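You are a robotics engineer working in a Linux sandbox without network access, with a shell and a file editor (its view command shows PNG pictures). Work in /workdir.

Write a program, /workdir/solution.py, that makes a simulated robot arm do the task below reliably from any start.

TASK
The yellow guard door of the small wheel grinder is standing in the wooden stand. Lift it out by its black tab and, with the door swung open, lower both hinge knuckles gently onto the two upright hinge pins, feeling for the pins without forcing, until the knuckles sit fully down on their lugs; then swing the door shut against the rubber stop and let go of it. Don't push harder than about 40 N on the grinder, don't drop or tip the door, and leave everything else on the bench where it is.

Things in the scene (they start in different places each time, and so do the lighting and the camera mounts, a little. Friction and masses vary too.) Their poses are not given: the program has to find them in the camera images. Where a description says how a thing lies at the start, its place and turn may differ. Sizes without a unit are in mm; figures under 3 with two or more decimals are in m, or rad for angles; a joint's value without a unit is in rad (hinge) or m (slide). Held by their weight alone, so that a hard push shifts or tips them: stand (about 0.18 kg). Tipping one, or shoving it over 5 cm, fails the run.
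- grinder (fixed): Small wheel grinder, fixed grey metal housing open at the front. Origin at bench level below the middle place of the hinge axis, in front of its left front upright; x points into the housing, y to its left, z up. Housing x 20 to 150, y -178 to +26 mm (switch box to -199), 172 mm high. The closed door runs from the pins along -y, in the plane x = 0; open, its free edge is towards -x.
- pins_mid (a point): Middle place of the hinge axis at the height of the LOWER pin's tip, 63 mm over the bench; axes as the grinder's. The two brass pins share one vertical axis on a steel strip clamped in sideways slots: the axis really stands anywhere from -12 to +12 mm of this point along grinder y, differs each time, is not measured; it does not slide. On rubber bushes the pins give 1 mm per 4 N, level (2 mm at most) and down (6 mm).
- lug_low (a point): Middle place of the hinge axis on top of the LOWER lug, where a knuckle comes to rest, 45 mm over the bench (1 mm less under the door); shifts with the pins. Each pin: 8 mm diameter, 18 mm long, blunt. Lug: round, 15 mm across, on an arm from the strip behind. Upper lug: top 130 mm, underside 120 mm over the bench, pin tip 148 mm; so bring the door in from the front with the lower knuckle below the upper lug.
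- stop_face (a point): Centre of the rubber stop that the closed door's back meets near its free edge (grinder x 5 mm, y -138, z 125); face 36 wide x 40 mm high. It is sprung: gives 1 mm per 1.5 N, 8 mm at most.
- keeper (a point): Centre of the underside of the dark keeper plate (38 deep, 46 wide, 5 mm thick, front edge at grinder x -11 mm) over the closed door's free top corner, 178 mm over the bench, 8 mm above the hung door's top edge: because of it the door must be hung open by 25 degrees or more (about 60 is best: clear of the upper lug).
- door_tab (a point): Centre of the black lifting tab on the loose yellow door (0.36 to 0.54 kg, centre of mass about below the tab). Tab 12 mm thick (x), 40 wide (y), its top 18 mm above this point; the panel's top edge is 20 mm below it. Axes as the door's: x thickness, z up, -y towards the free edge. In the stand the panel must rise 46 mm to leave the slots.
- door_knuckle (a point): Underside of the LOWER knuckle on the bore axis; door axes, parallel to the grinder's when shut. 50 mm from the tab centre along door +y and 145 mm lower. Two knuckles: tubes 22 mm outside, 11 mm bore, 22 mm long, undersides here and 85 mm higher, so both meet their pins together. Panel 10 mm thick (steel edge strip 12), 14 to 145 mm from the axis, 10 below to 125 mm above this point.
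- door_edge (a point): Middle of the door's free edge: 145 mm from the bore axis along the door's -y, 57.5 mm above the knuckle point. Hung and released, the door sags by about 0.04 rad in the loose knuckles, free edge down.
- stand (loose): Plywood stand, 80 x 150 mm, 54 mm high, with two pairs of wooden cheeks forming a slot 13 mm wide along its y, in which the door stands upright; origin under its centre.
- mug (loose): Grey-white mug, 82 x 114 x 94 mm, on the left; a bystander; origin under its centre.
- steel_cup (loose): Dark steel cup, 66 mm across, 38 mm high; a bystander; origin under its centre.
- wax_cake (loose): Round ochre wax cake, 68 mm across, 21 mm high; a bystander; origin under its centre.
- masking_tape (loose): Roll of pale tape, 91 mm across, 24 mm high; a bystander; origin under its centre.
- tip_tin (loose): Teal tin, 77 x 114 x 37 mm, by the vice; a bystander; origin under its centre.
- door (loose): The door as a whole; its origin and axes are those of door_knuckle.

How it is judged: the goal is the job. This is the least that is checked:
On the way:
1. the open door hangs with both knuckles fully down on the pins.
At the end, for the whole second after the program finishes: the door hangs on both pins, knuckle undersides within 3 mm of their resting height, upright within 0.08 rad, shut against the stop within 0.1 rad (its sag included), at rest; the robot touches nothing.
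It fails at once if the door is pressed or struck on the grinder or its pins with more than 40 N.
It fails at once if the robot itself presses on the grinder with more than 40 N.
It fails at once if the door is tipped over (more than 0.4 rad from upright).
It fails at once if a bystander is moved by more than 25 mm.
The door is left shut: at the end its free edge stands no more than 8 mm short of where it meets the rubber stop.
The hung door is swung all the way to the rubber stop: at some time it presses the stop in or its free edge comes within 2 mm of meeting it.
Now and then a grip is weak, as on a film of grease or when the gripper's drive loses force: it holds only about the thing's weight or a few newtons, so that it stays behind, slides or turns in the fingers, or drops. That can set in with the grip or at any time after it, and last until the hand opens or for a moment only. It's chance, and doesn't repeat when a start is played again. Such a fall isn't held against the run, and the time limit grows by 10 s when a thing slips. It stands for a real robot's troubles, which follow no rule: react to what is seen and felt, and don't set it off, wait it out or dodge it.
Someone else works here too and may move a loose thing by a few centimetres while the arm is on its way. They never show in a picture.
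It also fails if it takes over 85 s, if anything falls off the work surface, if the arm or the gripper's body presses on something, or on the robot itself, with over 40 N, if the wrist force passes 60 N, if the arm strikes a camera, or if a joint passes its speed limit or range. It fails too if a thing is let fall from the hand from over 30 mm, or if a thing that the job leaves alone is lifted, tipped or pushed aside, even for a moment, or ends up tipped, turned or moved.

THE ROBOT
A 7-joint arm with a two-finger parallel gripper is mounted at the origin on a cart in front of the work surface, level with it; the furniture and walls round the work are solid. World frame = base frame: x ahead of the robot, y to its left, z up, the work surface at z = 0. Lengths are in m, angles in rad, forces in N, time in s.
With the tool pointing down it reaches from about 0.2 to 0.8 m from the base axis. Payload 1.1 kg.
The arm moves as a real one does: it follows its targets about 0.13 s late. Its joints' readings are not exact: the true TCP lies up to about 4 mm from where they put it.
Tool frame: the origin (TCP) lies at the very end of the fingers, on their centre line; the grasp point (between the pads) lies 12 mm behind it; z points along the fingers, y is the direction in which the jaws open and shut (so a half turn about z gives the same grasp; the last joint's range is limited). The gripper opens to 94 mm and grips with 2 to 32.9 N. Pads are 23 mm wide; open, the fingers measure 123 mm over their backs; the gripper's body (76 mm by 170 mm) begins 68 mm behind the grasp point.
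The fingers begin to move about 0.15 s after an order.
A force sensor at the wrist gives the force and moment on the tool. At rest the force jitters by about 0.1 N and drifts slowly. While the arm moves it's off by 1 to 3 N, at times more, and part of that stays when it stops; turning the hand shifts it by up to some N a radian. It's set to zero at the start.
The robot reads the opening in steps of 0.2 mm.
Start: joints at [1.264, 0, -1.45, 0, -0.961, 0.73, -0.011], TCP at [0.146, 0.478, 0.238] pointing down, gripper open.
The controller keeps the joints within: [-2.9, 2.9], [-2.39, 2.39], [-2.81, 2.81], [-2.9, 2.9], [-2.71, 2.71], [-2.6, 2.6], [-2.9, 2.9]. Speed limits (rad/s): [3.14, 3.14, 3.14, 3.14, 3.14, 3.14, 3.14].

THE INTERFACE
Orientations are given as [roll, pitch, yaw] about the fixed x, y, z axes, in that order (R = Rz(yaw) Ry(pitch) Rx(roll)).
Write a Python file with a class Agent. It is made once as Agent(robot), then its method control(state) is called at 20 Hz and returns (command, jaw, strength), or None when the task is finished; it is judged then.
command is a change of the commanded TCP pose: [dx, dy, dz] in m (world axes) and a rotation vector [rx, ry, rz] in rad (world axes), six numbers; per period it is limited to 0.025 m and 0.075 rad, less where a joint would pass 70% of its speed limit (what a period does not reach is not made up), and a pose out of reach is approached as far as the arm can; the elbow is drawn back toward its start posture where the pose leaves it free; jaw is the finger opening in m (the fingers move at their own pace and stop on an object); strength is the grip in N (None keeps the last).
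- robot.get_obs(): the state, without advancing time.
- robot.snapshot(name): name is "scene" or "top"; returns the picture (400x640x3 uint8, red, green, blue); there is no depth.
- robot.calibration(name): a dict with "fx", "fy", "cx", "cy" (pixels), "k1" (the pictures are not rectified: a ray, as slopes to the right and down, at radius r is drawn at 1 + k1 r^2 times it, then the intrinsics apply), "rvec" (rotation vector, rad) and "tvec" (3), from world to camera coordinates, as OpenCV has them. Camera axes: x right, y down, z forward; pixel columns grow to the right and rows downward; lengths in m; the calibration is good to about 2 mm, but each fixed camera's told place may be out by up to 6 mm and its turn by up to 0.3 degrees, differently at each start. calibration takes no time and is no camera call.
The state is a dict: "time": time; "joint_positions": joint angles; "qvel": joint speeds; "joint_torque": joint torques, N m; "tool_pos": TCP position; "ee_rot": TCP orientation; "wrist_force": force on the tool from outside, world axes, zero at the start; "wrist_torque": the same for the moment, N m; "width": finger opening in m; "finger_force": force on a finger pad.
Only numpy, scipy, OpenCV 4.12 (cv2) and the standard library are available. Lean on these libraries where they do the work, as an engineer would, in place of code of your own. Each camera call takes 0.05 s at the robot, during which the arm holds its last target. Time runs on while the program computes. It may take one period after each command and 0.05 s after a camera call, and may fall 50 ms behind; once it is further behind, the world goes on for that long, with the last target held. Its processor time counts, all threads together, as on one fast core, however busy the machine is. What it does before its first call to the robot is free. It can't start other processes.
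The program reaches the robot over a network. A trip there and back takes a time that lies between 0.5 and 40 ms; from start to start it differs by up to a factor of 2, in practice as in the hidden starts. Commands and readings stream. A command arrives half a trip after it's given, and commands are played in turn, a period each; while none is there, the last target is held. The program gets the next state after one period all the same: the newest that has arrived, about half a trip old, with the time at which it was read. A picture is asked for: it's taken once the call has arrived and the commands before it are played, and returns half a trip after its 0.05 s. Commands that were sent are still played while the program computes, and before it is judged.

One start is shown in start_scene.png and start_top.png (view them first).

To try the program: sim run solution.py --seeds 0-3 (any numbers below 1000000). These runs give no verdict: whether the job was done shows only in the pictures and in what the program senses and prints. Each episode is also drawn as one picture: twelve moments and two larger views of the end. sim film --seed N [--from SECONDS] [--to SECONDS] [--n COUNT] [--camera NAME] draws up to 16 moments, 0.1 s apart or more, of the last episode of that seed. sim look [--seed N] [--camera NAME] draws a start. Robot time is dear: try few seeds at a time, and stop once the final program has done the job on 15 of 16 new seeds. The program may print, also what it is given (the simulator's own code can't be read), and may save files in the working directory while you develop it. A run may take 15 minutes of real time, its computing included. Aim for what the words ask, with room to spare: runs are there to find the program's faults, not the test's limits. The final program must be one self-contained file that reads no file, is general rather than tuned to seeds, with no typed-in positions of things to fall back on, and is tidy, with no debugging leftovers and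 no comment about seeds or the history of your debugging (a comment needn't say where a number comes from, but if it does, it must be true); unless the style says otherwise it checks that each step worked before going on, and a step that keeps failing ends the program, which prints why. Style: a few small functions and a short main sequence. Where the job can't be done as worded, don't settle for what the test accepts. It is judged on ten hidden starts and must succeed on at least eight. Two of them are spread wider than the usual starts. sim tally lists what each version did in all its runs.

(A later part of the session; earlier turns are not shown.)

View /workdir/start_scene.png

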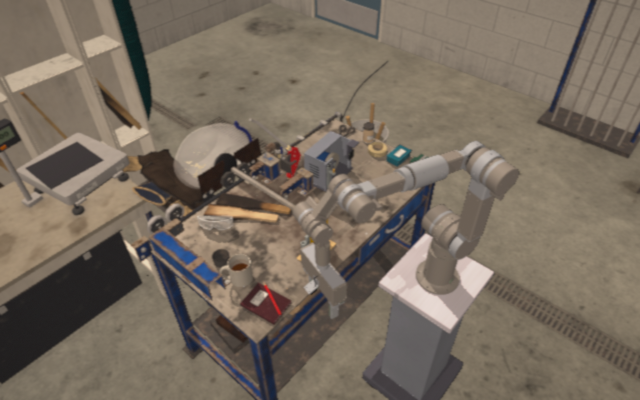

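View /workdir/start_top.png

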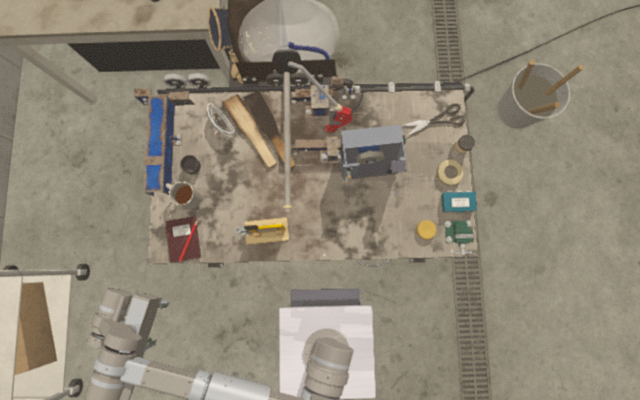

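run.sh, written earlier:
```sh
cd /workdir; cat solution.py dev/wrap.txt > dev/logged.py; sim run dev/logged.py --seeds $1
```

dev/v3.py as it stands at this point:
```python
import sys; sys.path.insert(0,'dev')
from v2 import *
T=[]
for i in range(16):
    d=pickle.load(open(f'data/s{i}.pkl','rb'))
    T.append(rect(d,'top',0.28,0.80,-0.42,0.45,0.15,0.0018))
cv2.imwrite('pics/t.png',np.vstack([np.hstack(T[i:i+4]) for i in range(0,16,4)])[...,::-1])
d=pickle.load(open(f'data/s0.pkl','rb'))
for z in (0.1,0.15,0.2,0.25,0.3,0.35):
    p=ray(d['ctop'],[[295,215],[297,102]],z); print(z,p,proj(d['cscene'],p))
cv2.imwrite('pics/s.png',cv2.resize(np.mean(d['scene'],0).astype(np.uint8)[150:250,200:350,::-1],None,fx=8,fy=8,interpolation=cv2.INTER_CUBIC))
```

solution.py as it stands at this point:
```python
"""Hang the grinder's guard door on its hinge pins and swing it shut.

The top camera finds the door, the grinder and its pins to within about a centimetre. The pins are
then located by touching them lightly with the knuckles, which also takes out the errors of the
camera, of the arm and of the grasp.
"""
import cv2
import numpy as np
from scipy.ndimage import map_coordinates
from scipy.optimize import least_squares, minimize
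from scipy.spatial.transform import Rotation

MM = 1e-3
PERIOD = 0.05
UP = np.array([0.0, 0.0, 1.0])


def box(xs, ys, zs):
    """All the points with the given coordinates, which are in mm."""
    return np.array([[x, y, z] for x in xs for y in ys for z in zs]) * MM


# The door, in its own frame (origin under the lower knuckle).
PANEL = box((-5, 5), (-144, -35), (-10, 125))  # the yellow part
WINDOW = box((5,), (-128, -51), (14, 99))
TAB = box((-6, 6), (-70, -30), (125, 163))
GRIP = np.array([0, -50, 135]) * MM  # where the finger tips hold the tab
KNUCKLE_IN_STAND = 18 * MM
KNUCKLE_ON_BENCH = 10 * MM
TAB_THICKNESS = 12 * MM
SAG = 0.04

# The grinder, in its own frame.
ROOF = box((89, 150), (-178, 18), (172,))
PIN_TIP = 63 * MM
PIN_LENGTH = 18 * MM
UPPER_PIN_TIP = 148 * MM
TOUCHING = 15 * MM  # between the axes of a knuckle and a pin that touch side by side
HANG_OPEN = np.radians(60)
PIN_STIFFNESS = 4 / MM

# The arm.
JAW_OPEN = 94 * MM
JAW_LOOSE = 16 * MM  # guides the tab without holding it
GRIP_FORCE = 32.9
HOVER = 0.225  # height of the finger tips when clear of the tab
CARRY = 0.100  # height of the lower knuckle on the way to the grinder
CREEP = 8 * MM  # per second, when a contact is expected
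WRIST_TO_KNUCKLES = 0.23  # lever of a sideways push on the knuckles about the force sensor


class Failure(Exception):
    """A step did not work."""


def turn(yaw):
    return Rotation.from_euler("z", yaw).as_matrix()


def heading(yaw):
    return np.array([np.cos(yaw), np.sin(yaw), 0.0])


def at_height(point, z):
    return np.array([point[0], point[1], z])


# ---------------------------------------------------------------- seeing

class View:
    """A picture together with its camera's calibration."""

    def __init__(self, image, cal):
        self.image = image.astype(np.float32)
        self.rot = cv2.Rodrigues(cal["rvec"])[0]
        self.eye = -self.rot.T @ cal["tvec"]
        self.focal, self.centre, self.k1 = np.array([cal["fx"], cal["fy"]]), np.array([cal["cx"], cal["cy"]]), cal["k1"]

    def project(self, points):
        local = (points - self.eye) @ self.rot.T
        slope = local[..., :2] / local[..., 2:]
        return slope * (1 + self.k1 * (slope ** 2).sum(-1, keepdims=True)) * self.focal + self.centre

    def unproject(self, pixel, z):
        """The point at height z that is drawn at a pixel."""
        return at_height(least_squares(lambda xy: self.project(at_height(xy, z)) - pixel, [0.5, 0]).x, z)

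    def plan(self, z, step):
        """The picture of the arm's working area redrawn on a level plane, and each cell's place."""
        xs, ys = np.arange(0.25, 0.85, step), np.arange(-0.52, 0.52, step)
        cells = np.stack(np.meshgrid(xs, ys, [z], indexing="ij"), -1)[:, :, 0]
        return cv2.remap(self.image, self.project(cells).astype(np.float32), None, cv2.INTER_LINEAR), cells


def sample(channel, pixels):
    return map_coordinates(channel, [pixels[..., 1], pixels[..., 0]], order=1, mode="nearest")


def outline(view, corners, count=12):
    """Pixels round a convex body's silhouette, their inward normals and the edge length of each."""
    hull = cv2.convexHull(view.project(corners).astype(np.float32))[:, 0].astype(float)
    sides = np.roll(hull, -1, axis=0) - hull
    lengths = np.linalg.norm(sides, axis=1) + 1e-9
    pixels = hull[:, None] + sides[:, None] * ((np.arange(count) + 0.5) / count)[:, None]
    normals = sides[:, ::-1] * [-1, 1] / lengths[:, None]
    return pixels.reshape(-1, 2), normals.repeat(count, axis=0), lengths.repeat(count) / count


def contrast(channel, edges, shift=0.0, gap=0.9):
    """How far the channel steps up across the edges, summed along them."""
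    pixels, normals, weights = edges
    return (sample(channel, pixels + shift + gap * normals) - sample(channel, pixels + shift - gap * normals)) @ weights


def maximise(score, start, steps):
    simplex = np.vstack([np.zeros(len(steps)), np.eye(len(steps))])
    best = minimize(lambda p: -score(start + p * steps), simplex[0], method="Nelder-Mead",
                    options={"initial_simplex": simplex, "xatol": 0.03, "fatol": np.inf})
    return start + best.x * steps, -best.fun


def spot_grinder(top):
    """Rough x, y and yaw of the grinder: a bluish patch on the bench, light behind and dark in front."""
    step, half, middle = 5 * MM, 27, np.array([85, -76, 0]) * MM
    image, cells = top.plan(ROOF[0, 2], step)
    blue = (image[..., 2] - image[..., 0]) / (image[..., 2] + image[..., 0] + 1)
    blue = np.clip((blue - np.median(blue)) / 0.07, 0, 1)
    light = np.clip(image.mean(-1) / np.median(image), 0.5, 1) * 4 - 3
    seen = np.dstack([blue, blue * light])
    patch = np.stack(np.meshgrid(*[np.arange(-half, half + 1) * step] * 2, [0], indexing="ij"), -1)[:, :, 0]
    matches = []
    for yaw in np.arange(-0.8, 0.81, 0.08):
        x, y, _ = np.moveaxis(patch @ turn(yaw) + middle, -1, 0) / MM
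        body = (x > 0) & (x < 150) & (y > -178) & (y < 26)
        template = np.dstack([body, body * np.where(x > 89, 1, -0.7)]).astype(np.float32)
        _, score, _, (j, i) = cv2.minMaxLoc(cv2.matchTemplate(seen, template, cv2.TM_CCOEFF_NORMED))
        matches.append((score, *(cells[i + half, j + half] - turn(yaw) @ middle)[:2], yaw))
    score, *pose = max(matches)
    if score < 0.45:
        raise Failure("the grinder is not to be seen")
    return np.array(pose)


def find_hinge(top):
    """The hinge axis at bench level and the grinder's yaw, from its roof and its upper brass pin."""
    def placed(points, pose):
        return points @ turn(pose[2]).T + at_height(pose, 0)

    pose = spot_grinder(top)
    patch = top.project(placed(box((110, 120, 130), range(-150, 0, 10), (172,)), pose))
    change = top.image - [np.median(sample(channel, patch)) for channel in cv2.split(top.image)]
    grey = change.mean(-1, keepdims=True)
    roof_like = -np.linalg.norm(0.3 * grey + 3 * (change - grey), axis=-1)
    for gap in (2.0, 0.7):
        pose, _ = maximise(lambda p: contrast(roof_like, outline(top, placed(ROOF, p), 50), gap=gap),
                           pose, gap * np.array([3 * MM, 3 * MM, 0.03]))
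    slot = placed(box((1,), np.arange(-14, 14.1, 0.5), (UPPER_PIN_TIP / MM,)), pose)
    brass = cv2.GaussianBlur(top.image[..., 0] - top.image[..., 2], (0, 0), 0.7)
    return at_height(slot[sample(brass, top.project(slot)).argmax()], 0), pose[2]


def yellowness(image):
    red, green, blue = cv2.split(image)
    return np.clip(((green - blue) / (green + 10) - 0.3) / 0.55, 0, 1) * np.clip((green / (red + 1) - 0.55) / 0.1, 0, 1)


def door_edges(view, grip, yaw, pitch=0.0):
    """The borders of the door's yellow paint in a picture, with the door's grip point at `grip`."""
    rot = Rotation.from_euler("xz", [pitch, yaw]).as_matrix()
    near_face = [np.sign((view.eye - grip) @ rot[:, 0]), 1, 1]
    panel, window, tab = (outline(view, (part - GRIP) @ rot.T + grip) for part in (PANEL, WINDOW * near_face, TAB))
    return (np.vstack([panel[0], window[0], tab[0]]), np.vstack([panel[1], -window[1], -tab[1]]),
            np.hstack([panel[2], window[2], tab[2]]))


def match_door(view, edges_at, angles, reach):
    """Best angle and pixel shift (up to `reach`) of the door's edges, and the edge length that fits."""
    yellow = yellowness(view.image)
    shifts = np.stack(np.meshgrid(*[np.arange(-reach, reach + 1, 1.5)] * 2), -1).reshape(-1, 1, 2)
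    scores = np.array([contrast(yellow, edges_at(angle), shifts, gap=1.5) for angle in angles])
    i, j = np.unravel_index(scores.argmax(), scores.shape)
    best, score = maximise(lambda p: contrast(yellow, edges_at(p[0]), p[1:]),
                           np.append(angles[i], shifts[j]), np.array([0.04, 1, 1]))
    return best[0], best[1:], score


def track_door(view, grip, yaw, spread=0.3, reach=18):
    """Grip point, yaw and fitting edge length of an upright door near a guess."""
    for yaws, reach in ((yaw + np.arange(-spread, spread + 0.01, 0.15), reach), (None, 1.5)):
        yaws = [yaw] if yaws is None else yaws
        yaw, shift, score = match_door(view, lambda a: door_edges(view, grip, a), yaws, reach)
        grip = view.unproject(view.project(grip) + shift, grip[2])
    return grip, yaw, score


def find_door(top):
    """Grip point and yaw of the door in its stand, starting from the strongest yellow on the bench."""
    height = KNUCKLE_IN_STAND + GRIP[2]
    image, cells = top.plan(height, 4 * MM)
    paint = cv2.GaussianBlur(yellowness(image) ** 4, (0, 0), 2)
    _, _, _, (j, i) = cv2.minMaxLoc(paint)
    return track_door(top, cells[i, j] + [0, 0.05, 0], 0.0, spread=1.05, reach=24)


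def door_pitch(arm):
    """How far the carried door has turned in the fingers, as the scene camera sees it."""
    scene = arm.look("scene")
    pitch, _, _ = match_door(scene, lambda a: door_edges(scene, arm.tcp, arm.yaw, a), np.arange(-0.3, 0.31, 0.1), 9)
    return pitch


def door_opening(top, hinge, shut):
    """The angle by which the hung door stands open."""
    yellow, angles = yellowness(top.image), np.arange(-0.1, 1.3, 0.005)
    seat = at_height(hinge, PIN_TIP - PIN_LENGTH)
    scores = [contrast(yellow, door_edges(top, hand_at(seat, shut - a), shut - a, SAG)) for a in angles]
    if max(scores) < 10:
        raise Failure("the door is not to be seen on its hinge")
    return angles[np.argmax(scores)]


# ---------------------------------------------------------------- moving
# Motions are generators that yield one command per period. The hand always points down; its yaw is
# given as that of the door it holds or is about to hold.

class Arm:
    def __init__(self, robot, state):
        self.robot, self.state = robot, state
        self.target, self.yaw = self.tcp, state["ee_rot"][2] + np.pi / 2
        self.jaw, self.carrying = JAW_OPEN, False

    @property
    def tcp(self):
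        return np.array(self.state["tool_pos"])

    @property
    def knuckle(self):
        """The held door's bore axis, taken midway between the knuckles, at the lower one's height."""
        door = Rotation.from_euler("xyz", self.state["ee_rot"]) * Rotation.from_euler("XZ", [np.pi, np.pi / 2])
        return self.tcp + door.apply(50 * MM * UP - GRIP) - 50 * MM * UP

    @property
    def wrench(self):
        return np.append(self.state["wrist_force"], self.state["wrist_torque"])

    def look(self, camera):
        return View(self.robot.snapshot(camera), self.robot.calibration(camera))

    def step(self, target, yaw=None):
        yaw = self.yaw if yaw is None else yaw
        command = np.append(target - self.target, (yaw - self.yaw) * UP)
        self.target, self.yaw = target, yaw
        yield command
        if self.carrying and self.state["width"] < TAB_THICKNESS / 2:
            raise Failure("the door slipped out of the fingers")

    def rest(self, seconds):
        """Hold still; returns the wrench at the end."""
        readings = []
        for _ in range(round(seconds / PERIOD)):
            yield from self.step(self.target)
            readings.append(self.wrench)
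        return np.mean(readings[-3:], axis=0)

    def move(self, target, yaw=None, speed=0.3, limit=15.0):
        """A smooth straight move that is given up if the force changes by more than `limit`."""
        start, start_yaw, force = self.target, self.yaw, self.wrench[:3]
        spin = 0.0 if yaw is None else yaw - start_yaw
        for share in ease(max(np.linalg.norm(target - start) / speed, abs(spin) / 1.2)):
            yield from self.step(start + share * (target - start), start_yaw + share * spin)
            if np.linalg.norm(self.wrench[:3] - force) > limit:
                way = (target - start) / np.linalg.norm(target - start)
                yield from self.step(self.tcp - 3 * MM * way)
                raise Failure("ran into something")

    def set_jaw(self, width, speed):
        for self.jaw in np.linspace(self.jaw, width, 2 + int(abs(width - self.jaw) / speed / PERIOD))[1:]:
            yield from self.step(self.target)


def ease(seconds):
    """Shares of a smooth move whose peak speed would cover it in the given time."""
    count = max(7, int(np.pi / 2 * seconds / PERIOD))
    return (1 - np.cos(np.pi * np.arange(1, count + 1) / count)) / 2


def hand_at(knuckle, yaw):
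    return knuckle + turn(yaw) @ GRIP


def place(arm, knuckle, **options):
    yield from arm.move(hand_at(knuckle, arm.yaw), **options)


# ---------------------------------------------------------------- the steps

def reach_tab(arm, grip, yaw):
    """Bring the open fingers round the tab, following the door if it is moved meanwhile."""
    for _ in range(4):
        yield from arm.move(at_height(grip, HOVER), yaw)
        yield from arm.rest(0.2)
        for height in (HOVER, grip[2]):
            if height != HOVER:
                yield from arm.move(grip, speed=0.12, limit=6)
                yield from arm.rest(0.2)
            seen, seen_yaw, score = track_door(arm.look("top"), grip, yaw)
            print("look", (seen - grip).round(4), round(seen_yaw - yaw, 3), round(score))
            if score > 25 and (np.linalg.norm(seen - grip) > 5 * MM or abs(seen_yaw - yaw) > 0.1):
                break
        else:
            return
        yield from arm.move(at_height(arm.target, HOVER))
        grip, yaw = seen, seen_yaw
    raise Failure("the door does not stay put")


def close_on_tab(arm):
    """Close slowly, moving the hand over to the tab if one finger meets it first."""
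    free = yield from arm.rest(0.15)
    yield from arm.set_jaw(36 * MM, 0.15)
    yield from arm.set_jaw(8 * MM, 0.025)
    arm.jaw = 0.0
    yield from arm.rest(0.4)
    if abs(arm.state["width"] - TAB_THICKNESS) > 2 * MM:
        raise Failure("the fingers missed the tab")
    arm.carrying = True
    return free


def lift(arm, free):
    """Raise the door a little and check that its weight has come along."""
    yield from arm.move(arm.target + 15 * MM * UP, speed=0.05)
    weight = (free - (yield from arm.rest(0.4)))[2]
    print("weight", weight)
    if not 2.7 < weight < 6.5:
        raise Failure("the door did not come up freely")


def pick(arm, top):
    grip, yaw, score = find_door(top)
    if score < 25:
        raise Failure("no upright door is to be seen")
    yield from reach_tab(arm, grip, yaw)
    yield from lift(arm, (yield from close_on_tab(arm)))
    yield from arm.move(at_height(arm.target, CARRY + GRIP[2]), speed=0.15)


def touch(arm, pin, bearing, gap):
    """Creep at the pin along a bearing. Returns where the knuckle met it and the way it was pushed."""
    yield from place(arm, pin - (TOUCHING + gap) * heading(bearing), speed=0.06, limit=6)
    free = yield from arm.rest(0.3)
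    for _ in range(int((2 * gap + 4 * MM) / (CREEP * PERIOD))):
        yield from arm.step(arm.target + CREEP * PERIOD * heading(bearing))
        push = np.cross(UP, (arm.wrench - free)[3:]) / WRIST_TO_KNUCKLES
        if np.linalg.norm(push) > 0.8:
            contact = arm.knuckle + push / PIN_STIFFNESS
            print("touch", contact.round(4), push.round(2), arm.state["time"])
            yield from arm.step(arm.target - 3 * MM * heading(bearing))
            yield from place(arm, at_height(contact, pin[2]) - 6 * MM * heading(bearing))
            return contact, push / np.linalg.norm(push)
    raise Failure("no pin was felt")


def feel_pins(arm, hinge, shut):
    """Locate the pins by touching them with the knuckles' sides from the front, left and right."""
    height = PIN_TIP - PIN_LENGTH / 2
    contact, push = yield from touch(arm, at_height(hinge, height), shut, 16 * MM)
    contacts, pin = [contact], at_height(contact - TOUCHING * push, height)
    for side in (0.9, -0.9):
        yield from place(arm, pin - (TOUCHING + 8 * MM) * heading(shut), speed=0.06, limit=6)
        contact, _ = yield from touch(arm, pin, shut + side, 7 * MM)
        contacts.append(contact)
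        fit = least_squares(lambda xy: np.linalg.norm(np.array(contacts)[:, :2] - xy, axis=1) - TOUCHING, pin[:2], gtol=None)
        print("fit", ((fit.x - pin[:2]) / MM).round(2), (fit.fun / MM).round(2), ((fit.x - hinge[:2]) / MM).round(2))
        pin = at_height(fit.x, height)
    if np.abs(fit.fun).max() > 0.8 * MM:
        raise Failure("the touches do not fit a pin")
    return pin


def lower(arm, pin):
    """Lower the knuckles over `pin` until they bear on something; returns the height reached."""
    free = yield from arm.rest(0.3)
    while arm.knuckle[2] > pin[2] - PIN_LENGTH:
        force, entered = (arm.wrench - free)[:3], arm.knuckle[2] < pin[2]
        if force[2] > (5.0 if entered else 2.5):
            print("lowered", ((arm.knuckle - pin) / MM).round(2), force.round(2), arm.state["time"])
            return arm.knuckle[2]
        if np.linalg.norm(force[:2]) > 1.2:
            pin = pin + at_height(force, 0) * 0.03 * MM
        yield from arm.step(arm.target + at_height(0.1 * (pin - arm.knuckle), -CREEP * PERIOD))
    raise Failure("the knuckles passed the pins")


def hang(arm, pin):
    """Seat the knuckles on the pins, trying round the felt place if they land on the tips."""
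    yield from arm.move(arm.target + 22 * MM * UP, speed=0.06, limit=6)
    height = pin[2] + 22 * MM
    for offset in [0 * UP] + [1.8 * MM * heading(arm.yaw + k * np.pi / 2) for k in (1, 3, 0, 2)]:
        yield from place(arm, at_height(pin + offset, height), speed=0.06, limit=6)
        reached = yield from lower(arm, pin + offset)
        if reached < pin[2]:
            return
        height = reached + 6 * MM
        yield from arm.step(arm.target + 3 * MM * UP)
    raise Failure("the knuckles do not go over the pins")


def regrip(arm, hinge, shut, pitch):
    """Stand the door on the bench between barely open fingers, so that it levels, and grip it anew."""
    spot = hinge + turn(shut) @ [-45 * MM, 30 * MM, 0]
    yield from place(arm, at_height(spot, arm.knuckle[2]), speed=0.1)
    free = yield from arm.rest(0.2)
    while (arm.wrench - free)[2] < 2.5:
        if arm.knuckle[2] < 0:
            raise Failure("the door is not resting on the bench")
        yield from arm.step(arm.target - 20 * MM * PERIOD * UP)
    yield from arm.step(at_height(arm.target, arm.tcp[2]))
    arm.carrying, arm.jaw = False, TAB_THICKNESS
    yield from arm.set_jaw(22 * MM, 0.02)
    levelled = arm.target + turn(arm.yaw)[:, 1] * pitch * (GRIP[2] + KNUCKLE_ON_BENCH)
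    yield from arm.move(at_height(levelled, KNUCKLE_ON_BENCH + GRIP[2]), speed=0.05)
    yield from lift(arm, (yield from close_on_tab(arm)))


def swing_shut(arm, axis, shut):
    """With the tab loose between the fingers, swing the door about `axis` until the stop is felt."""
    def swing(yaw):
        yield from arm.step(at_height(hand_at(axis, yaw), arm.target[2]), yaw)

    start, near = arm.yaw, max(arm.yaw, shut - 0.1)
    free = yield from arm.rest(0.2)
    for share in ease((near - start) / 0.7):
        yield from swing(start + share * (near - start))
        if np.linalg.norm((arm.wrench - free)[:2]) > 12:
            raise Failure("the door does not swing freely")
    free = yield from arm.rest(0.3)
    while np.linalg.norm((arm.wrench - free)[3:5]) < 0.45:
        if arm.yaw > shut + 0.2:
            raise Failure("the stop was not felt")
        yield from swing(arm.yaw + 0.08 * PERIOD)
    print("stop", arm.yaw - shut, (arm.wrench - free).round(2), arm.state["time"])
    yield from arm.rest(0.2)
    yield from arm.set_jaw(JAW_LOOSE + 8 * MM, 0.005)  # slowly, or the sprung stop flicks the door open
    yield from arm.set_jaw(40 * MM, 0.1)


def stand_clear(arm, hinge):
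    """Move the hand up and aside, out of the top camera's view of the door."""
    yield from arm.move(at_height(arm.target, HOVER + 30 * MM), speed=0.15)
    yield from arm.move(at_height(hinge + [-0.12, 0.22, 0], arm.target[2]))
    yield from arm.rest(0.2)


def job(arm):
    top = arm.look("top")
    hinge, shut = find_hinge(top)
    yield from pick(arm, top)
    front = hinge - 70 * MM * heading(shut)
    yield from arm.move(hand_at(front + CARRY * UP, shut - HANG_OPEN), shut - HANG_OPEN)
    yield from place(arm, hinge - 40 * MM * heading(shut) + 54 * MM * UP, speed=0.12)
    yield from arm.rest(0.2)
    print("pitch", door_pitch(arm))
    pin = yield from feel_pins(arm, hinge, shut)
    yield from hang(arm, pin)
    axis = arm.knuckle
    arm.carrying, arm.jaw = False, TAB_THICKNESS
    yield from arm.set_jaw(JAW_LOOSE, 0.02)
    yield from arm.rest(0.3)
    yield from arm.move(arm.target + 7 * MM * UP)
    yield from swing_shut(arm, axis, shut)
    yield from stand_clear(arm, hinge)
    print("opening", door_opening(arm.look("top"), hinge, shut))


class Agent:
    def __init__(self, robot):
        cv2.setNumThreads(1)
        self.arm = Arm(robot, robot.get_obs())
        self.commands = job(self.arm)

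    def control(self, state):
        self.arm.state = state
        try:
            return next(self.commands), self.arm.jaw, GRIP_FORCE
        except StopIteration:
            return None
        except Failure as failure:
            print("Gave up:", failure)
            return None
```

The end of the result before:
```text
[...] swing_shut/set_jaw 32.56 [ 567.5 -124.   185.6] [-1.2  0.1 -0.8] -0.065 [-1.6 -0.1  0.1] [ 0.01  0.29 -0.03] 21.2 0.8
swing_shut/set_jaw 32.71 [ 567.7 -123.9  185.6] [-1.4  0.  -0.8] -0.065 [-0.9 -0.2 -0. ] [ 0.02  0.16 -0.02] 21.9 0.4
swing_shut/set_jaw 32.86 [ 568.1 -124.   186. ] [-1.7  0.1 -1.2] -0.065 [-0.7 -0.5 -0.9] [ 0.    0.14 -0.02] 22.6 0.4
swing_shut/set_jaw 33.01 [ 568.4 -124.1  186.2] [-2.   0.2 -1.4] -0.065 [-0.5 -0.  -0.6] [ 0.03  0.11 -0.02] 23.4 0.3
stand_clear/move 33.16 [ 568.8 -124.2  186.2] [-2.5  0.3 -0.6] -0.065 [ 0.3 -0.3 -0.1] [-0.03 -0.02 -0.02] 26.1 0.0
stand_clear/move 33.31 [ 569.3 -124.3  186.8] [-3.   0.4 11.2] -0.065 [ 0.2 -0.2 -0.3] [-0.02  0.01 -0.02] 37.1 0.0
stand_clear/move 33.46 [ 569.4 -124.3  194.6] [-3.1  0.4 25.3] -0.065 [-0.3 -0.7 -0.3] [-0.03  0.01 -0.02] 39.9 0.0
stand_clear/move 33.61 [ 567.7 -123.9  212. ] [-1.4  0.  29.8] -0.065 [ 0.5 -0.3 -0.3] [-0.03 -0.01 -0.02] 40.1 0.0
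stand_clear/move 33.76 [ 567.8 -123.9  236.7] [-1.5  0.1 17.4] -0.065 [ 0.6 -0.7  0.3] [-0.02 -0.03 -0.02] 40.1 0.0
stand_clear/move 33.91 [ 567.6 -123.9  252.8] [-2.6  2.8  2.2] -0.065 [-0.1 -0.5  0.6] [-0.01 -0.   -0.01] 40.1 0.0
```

```bash
cd /workdir; python3 - <<'E'
s=open('solution.py').read()
a=s.index('def track_door'); b=s.index('def door_pitch')
s=s[:a]+'''def track_door(view, grip, yaw, spread=0.3):
    """Grip point and yaw of an upright door near a guess, and the length of edge that fits (pixels)."""
    middle = grip - turn(yaw) @ MIDDLE_TO_GRIP
    for spread, reach in ((spread, 21), (0, 1.5)):
        yaw, shift, score = match_door(view, lambda a: door_edges(view, middle + turn(a) @ MIDDLE_TO_GRIP, a),
                                       yaw + np.arange(-spread, spread + 0.01, 0.15), reach)
        middle = view.unproject(view.project(middle) + shift, grip[2])
    return middle + turn(yaw) @ MIDDLE_TO_GRIP, yaw, score


def find_door(top, knuckle_height):
    """Grip point and yaw of the upright door, searched for round the strongest yellow on the bench."""
    image, cells = top.plan(knuckle_height + GRIP[2], 4 * MM)
    paint = yellowness(image) ** 4
    _, _, _, (j, i) = cv2.minMaxLoc(cv2.GaussianBlur(paint, (0, 0), 2))
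    grip, yaw, score = track_door(top, cells[i, j] + turn(-0.3) @ MIDDLE_TO_GRIP, -0.3, spread=1.35)
    near = np.linalg.norm(cells - cells[i, j], axis=-1) < 0.16
    if score < DOOR_SEEN or paint[near].sum() * (4 * MM) ** 2 > MOST_PAINT_FROM_ABOVE:
        raise Failure("no upright door is to be seen")
    return grip, yaw


'''+s[b:]
s=s.replace('''def door_opening(top, hinge, shut):''','''def door_opening(top, hinge):''').replace('''    seat = at_height(hinge, PIN_TIP - PIN_LENGTH)
    scores = [contrast(yellow, door_edges(top, hand_at(seat, shut - a), shut - a, SAG)) for a in angles]''','''    seat = at_height(hinge.seen, LUG_TOP)
    scores = [contrast(yellow, door_edges(top, hand_at(seat, yaw), yaw, SAG)) for yaw in hinge.shut - angles]''')
s=s.replace('''    return at_height(slot[sample(brass, top.project(slot)).argmax()], 0), pose[2]''','''    axis = at_height(slot[sample(brass, top.project(slot)).argmax()], 0)
    return Hinge(seen=axis, felt=axis, shut=pose[2])''').replace('The hinge axis at bench level and the grinder\'s yaw, from its roof and its upper brass pin.','The hinge, from the edges of the grinder\'s roof and the brass of the upper pin.')
s=s.replace('''def turn(yaw):''','''@dataclass
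class Hinge:
    seen: np.ndarray  # the axis at bench level, as the top camera places it
    felt: np.ndarray  # the same as the arm places it, once it has touched the pins
    shut: float  # yaw of the shut door

    def ahead(self, distance, height):
        """A point in front of the pins."""
        return at_height(self.seen - distance * heading(self.shut), height)


def turn(yaw):''').replace('import cv2\n','from dataclasses import dataclass\n\nimport cv2\n')
s=s.replace('''PIN_TIP = 63 * MM
PIN_LENGTH = 18 * MM
''','''LUG_TOP = 45 * MM
PIN_MIDDLE = 54 * MM  # height of the lower pin's middle
''').replace('''SAG = 0.04
''','''SAG = 0.04
MIDDLE_TO_GRIP = np.array([0, 50, 0]) * MM  # from the middle of the yellow top edge
DOOR_SEEN = 25  # least length of fitting edge, in pixels
MOST_PAINT_FROM_ABOVE = 5500 * MM ** 2  # a door that shows more is lying flat
''').replace('''WRIST_TO_KNUCKLES = 0.23  # lever of a sideways push on the knuckles about the force sensor
''','''WRIST_TO_KNUCKLES = 0.23  # levers of a sideways push about the force sensor
WRIST_TO_TAB = 0.15
TRIES = 4
''')
s=s.replace('''        self.jaw, self.carrying = JAW_OPEN, False
''','''        self.home = self.target
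        self.jaw, self.carrying = JAW_OPEN, False
''').replace('''TAB_THICKNESS / 2:
''','''TAB_THICKNESS / 2:
            self.carrying = False
''').replace('''    def set_jaw(self, width, speed):
''','''    def push(self, free, lever):
        """The sideways force since the reading `free`, from the moment, which is the quieter signal."""
        return np.cross(UP, (self.wrench - free)[3:]) / lever

    def set_jaw(self, width, speed):
        self.carrying, self.jaw = False, self.state["width"]
''')
a=s.index('def place('); b=s.index('class Agent')
s=s[:a]+'''def place(arm, knuckle, speed=0.06):
    """Move the held door, gently, so that its lower knuckle comes to a point."""
    yield from arm.move(hand_at(knuckle, arm.yaw), speed=speed, limit=6)


def withdraw(arm):
    """Let go and take the hand out of the top camera's view of the bench."""
    yield from arm.set_jaw(max(arm.jaw, 40 * MM), 0.04)
    yield from arm.move(at_height(arm.target, max(arm.target[2], CLEAR)), speed=0.15)
    yield from arm.move(at_height(arm.home, CLEAR), speed=0.45)


# ---------------------------------------------------------------- picking the door up

def reach_tab(arm, grip, yaw):
    """Bring the open fingers round the tab, following the door if it is moved meanwhile."""
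    arm.jaw = JAW_OPEN
    for _ in range(TRIES):
        for height, speed in ((grip[2] + 65 * MM, 0.3), (grip[2], 0.1)):
            yield from arm.move(at_height(grip, height), yaw, speed, limit=8)
            yield from arm.rest(0.2)
            seen, seen_yaw, score = track_door(arm.look("top"), grip, yaw)
            if score > DOOR_SEEN and (np.linalg.norm(seen - grip) > 5 * MM or abs(seen_yaw - yaw) > 0.1):
                break
        else:
            return
        yield from arm.move(at_height(arm.target, grip[2] + 65 * MM), speed=0.15)
        grip, yaw = seen, seen_yaw
    raise Failure("the door does not stay put")


def close_on_tab(arm, free):
    """Close slowly, moving the hand over if one finger meets the tab first."""
    yield from arm.set_jaw(min(arm.jaw, 40 * MM), 0.15)
    for arm.jaw in np.arange(arm.jaw, 10 * MM, -1.2 * MM):
        push = arm.push(free, WRIST_TO_TAB) @ heading(arm.yaw)
        give = np.sign(push) * 0.5 * MM if abs(push) > 0.4 else 0.0
        yield from arm.step(arm.target + give * heading(arm.yaw))
    arm.jaw = 0.0
    yield from arm.rest(0.45)
    if abs(arm.state["width"] - TAB_THICKNESS) > 2 * MM:
        raise Failure("the fingers missed the tab")


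def take_door(arm):
    """Grip the tab, lift a little, and go on only if the door's weight has come along."""
    free = yield from arm.rest(0.15)
    yield from close_on_tab(arm, free)
    start = arm.target
    yield from arm.move(start + 15 * MM * UP, speed=0.05)
    weight = (free - (yield from arm.rest(0.4)))[2]
    if not 2.7 < weight < 7.0 or arm.state["finger_force"] < GRIP_FORCE / 2:
        yield from arm.move(start, speed=0.05)
        raise Failure("the door did not come up in a firm grip")
    arm.carrying = True


def bring_door(arm, hinge):
    """Carry the door over the bench, turning it open, and down to face the pins."""
    yaw = hinge.shut - HANG_OPEN
    yield from arm.move(at_height(arm.target, CARRY + GRIP[2]), speed=0.15)
    yield from arm.move(hand_at(hinge.ahead(75 * MM, CARRY), yaw), yaw)
    yield from place(arm, hinge.ahead(45 * MM, PIN_MIDDLE), speed=0.12)


def regrip(arm, hinge):
    """Stand the door on the bench between barely open fingers, so that it levels, and grip it anew."""
    yield from place(arm, hinge.ahead(45 * MM, arm.knuckle[2]))
    yield from place(arm, hinge.ahead(45 * MM, 45 * MM) + 25 * MM * heading(hinge.shut + np.pi / 2))
    free = yield from arm.rest(0.2)
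    pitch = door_pitch(arm)
    while (arm.wrench - free)[2] < 2.5:
        if arm.knuckle[2] < 0:
            raise Failure("the door does not come to rest on the bench")
        yield from arm.step(arm.target - 15 * MM * PERIOD * UP)
    yield from arm.step(at_height(arm.target, arm.tcp[2]))
    yield from arm.set_jaw(22 * MM, 0.02)
    height = KNUCKLE_ON_BENCH + GRIP[2]
    yield from arm.move(at_height(arm.target + pitch * height * turn(arm.yaw)[:, 1], height), speed=0.04)
    yield from take_door(arm)
    yield from place(arm, hinge.ahead(45 * MM, PIN_MIDDLE))


# ---------------------------------------------------------------- hanging it

def touch(arm, pin, bearing, gap):
    """Creep at the pin along a bearing. Returns where the knuckle met it and the way it was pushed."""
    way = heading(bearing)
    yield from place(arm, pin - (TOUCHING + gap) * way)
    free = yield from arm.rest(0.3)
    for _ in range(int((2 * gap + 4 * MM) / (CREEP * PERIOD))):
        yield from arm.step(arm.target + CREEP * PERIOD * way)
        push = arm.push(free, WRIST_TO_KNUCKLES)
        if np.linalg.norm(push) > 0.8:
            contact = at_height(arm.knuckle + push / PIN_STIFFNESS, PIN_MIDDLE)
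            yield from arm.step(arm.target - 3 * MM * way)
            yield from place(arm, contact - 6 * MM * way)
            return contact, push / np.linalg.norm(push)
    raise Failure("no pin was felt")


def feel_pins(arm, hinge):
    """Locate the pins by touching them with the knuckles' sides, from the front and from either side."""
    contact, push = yield from touch(arm, hinge.ahead(0, PIN_MIDDLE), hinge.shut, 19 * MM)
    contacts, pin = [contact], contact - TOUCHING * push
    for side in (0.9, -0.9):
        yield from place(arm, pin - (TOUCHING + 8 * MM) * heading(hinge.shut))
        contact, _ = yield from touch(arm, pin, hinge.shut + side, 7 * MM)
        contacts.append(contact)
        fit = least_squares(lambda xy: (np.linalg.norm(np.array(contacts)[:, :2] - xy, axis=1) - TOUCHING) / MM, pin[:2])
        pin = at_height(fit.x, PIN_MIDDLE)
    if np.abs(fit.fun).max() > 0.5:
        raise Failure("the touches do not fit a pin")
    hinge.felt = at_height(pin, 0)


def lower(arm, axis):
    """Lower the knuckles along an upright line, yielding sideways, until they bear on something."""
    free = yield from arm.rest(0.3)
    while arm.knuckle[2] > LUG_TOP - 9 * MM:
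        force = (arm.wrench - free)[:3]
        if force[2] > (5.0 if arm.knuckle[2] < PIN_MIDDLE else 2.5):
            return arm.knuckle[2]
        if np.linalg.norm(force[:2]) > 1.2:
            axis = axis + 0.03 * MM * force
        yield from arm.step(arm.target + at_height(0.1 * (axis - arm.knuckle), -CREEP * PERIOD))
    raise Failure("the knuckles passed the pins")


def seat(arm, hinge):
    """Set the knuckles down on their lugs, trying round the felt place if they land on the tips."""
    height = PIN_MIDDLE + 22 * MM
    yield from place(arm, at_height(arm.knuckle, height))
    for offset in [0 * UP] + [1.8 * MM * heading(arm.yaw + k * np.pi / 2) for k in (1, 3, 0, 2)]:
        yield from place(arm, at_height(hinge.felt + offset, height))
        reached = yield from lower(arm, hinge.felt + offset)
        if reached < PIN_MIDDLE:  # where the pins' sides were touched, so well below their tips
            return
        height = reached + 7 * MM
        yield from arm.step(arm.target + 3 * MM * UP)
        yield from place(arm, at_height(arm.knuckle, height))
    raise Failure("the knuckles do not go over the pins")


def hang_door(arm, hinge, stand, again):
    """Get the door onto its pins from wherever it is: in the stand, in the hand or on the bench."""
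    if arm.carrying:
        yield from regrip(arm, hinge)
    else:
        grip, yaw = stand
        if again:
            yield from withdraw(arm)
            top = arm.look("top")
            grip, yaw = find_door(top, LUG_TOP)
            if np.linalg.norm(grip - hand_at(at_height(hinge.seen, LUG_TOP), yaw)) < 8 * MM:
                return
            in_stand = np.linalg.norm(grip - stand[0]) < 0.1
            grip, yaw = find_door(top, KNUCKLE_IN_STAND if in_stand else KNUCKLE_ON_BENCH)
        yield from reach_tab(arm, grip, yaw)
        yield from take_door(arm)
        yield from bring_door(arm, hinge)
    yield from arm.rest(0.2)
    if abs(door_pitch(arm)) > 0.035:
        raise Failure("the door has turned in the fingers")
    yield from feel_pins(arm, hinge)
    yield from seat(arm, hinge)
    yield from arm.set_jaw(JAW_LOOSE, 0.02)
    yield from arm.rest(0.3)


# ---------------------------------------------------------------- shutting it

def swing_to_stop(arm, hinge):
    """With the tab loose between the fingers, swing the hung door until the stop is felt."""
    def swing(yaw):
        yield from arm.step(hand_at(at_height(hinge.felt, SWING), yaw), yaw)

    start, near = arm.yaw, max(arm.yaw, hinge.shut - 0.1)
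    free = yield from arm.rest(0.2)
    for share in ease((near - start) / 0.7):
        yield from swing(start + share * (near - start))
        if np.linalg.norm((arm.wrench - free)[:3]) > 10:
            raise Failure("the door does not swing freely")
    free = yield from arm.rest(0.3)
    while np.linalg.norm(arm.push(free, WRIST_TO_TAB)) < 3.0:
        if arm.yaw > hinge.shut + 0.2:
            raise Failure("the stop was not felt")
        yield from swing(arm.yaw + 0.08 * PERIOD)
    yield from arm.set_jaw(JAW_LOOSE + 14 * MM, 0.006)  # slowly, or the sprung stop flicks the door open


def shut_door(arm, hinge, again):
    """Swing the door shut, let go, and see that it has stayed shut."""
    if again or arm.jaw > JAW_LOOSE:
        yield from withdraw(arm)
        yaw = hinge.shut - max(door_opening(arm.look("top"), hinge), 0.05)
        yield from arm.move(at_height(hand_at(hinge.felt, yaw), CLEAR), yaw)
    yield from place(arm, at_height(hinge.felt, SWING))
    yield from arm.set_jaw(JAW_LOOSE, 0.03)
    yield from swing_to_stop(arm, hinge)
    yield from withdraw(arm)
    if door_opening(arm.look("top"), hinge) > 0.035:
        raise Failure("the door stands ajar")


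# ---------------------------------------------------------------- the job

def persist(step, *arguments):
    """Run a step, telling it whether it is a repeat, until it works or has failed too often."""
    for attempt in range(1, TRIES + 1):
        try:
            return (yield from step(*arguments, again=attempt > 1))
        except Failure as failure:
            if attempt == TRIES:
                raise
            print(f"Trying again: {failure}.")


def job(arm):
    top = arm.look("top")
    hinge = find_hinge(top)
    stand = find_door(top, KNUCKLE_IN_STAND)
    yield from persist(hang_door, arm, hinge, stand)
    yield from persist(shut_door, arm, hinge)
    print("The door is hung and shut.")


'''+s[b:]
s=s.replace('''HOVER = 0.225  # height of the finger tips when clear of the tab
''','''CLEAR = 0.255  # height of the finger tips when clear of the hung door
SWING = LUG_TOP + 6 * MM  # the hand swings the door as if its knuckle were this high, to clear the housing
''').replace('print("Gave up:", failure)','print(f"Gave up: {failure}.")')
open('solution.py','w').write(s)
E
cat >> dev/wrap.txt <<'E'
def _spy(name,fmt):
    f=globals()[name]
    def g(*a,**k):
        r=f(*a,**k); print(' ',name,fmt(a,r)); return r
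    globals()[name]=g
def _gspy(name,fmt):
    f=globals()[name]
    def g(*a,**k):
        r=yield from f(*a,**k); print(' ',name,round(a[0].state['time'],1),fmt(a,r)); return r
    g.__code__=g.__code__.replace(co_name='_'); globals()[name]=g
_spy('track_door',lambda a,r:(((r[0]-a[1])*1e3).round(1)[:2],round(float(r[1]-a[2]),2),round(r[2])))
_spy('door_pitch',lambda a,r:round(r,3)); _spy('door_opening',lambda a,r:round(r,3))
_gspy('feel_pins',lambda a,r:((a[1].felt-a[1].seen)*1e3).round(1)[:2]); _gspy('lower',lambda a,r:round(r*1e3,1))
_gspy('swing_to_stop',lambda a,r:round(a[0].yaw-a[1].shut,3))
E
cat > dev/t5.py <<'E'
import sys,time; sys.path.insert(0,'.')
from solution import *
import pickle
for i in range(16):
    d=pickle.load(open(f'data/s{i}.pkl','rb')); top=View(d['top'][0],d['ctop'])
    t=time.time(); g,y=find_door(top,KNUCKLE_IN_STAND); t=time.time()-t
    im,c=top.plan(.153,.004); p=yellowness(im)**4
    print(i,g.round(4),round(y,3),round(t,2),round(p[np.linalg.norm(c-g,axis=-1)<.16].sum()*16))
E
python3 dev/t5.py; sh dev/run.sh 1-4 | grep -v drawn;  sh dev/run.sh 6-9 | grep -v drawn
```

```text
0 [0.5231 0.3464 0.153 ] 0.069 1.36 1099
1 [0.4145 0.3488 0.153 ] 0.369 0.93 1112
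2 [0.478  0.3553 0.153 ] 0.124 0.93 889
3 [0.4005 0.3293 0.153 ] 0.251 0.47 853
4 [0.4429 0.3059 0.153 ] 0.03 0.52 897
5 [0.5136 0.3505 0.153 ] -0.437 0.48 796
6 [0.4465 0.2823 0.153 ] 0.229 0.47 563
7 [0.488  0.2643 0.153 ] -0.072 0.52 886
8 [0.5515 0.2654 0.153 ] -0.296 0.38 1038
9 [0.6023 0.3116 0.153 ] -0.212 0.49 1088
10 [0.4445 0.2179 0.153 ] -0.438 0.51 563
11 [0.4781 0.3465 0.153 ] 0.281 1.06 1194
12 [0.4077 0.3257 0.153 ] 0.331 0.54 979
13 [0.5732 0.3485 0.153 ] 0.406 0.46 818
14 [0.5525 0.3197 0.153 ] 0.346 0.51 1624
15 [0.4806 0.2886 0.153 ] 0.234 0.46 618
seed 1: ran (38.36 s, 0.68 s of it while the program computed)
  peaks (forces smoothed over 0.04 s; joint_speed as a share of its limit): {'wrist_N': 12.11, 'joint_speed': 0.4}
  printed:
      track_door (array([-42.3,  37. ]), 0.67, 68)
      track_door (array([0.3, 0.2]), -0.01, 69)
      track_door (array([0.5, 0.3]), -0.01, 67)
      door_pitch 0.003
      feel_pins 21.7 [16.5 -2.4]
      lower 27.1 45.3
      swing_to_stop 33.5 -0.064
      door_opening -0.005
    The door is hung and shut.
    /workdir/data/r13664.pkl
seed 2: ran (38.21 s, 0.83 s of it while the program computed)
  peaks (forces smoothed over 0.04 s; joint_speed as a share of its limit): {'wrist_N': 6.19, 'joint_speed': 0.39}
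  printed:
      track_door (array([-18.8,  43.5]), 0.42, 59)
      track_door (array([0.2, 1.1]), -0.01, 58)
      track_door (array([-0.3,  0.8]), -0.0, 50)
      door_pitch 0.008
      feel_pins 20.7 [ 1.1 -5.1]
      lower 26.0 45.8
      swing_to_stop 33.1 0.0
      door_opening 0.0
    The door is hung and shut.
    /workdir/data/r25428.pkl
seed 3: ran (39.28 s, 0.82 s of it while the program computed)
  peaks (forces smoothed over 0.04 s; joint_speed as a share of its limit): {'wrist_N': 6.32, 'joint_speed': 0.39}
  printed:
      track_door (array([-32.2,  41.5]), 0.55, 57)
      track_door (array([ 0.7, -1.5]), 0.0, 60)
      track_door (array([-0.3, -0.5]), 0.01, 55)
      door_pitch 0.001
      feel_pins 20.8 [1.3 0.6]
      lower 26.2 45.1
      swing_to_stop 34.2 0.068
      door_opening -0.005
    The door is hung and shut.
    /workdir/data/r15862.pkl
seed 4: ran (39.25 s, 0.68 s of it while the program computed)
  peaks (forces smoothed over 0.04 s; joint_speed as a share of its limit): {'wrist_N': 6.23, 'joint_speed': 0.36}
  printed:
      track_door (array([-13.9,  38.2]), 0.33, 59)
      track_door (array([ 0.3, -0.1]), -0.0, 55)
      track_door (array([-1. ,  0.9]), 0.02, 49)
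      door_pitch 0.011
      feel_pins 21.7 [14.7 -4.5]
      lower 27.1 45.5
      swing_to_stop 34.2 0.0
      door_opening -0.02
    The door is hung and shut.
    /workdir/data/r16602.pkl
4 run
seed 6: ran (38.66 s, 0.85 s of it while the program computed)
  peaks (forces smoothed over 0.04 s; joint_speed as a share of its limit): {'wrist_N': 7.08, 'joint_speed': 0.37}
  printed:
      track_door (array([-22.2,   2.5]), 0.53, 41)
      track_door (array([-1.2, -0.2]), 0.01, 38)
      track_door (array([-0.2,  0.7]), -0.01, 34)
      door_pitch 0.015
      feel_pins 20.7 [ 3. -2.]
      lower 26.1 45.3
      swing_to_stop 33.6 0.028
      door_opening 0.0
    The door is hung and shut.
    /workdir/data/r12559.pkl
seed 7: ran (49.11 s, 1.48 s of it while the program computed)
  peaks (forces smoothed over 0.04 s; joint_speed as a share of its limit): {'wrist_N': 6.59, 'joint_speed': 0.37}
  printed:
      track_door (array([-4.8, 40.5]), 0.23, 59)
      track_door (array([0.2, 1.3]), 0.0, 48)
      track_door (array([ 0.1, -0.3]), -0.0, 46)
    Trying again: the door did not come up in a firm grip.
      track_door (array([-2.7, 35.6]), 0.21, 56)
      track_door (array([-3.2, 40. ]), 0.21, 58)
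      track_door (array([-0.6,  1. ]), 0.02, 49)
      track_door (array([-0.5, -0.8]), 0.01, 46)
      door_pitch 0.025
      feel_pins 31.6 [ 4.3 -3.6]
      lower 36.9 45.6
      swing_to_stop 44.1 0.004
      door_opening -0.01
    The door is hung and shut.
    /workdir/data/r8305.pkl
seed 8: ran (39.51 s, 0.69 s of it while the program computed)
  peaks (forces smoothed over 0.04 s; joint_speed as a share of its limit): {'wrist_N': 6.43, 'joint_speed': 0.36}
  printed:
      track_door (array([18.7, 37.6]), 0.0, 63)
      track_door (array([-0.5, -0.1]), 0.01, 65)
      track_door (array([-0.6, -0.2]), 0.01, 65)
      door_pitch -0.011
      feel_pins 21.4 [5.1 1. ]
      lower 26.8 45.3
      swing_to_stop 34.7 0.056
      door_opening -0.015
    The door is hung and shut.
    /workdir/data/r12475.pkl
seed 9: ran (38.64 s, 1.21 s of it while the program computed)
  peaks (forces smoothed over 0.04 s; joint_speed as a share of its limit): {'wrist_N': 7.59, 'joint_speed': 0.36}
  printed:
      track_door (array([ 9.5, 39.8]), 0.09, 69)
      track_door (array([0.3, 0.1]), -0.0, 67)
      track_door (array([-0.4, -1. ]), -0.0, 64)
      door_pitch 0.017
      feel_pins 21.6 [ 1.9 -3.6]
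      lower 27.1 44.7
      swing_to_stop 33.5 -0.064
      door_opening -0.005
    The door is hung and shut.
    /workdir/data/r20740.pkl
4 run
```

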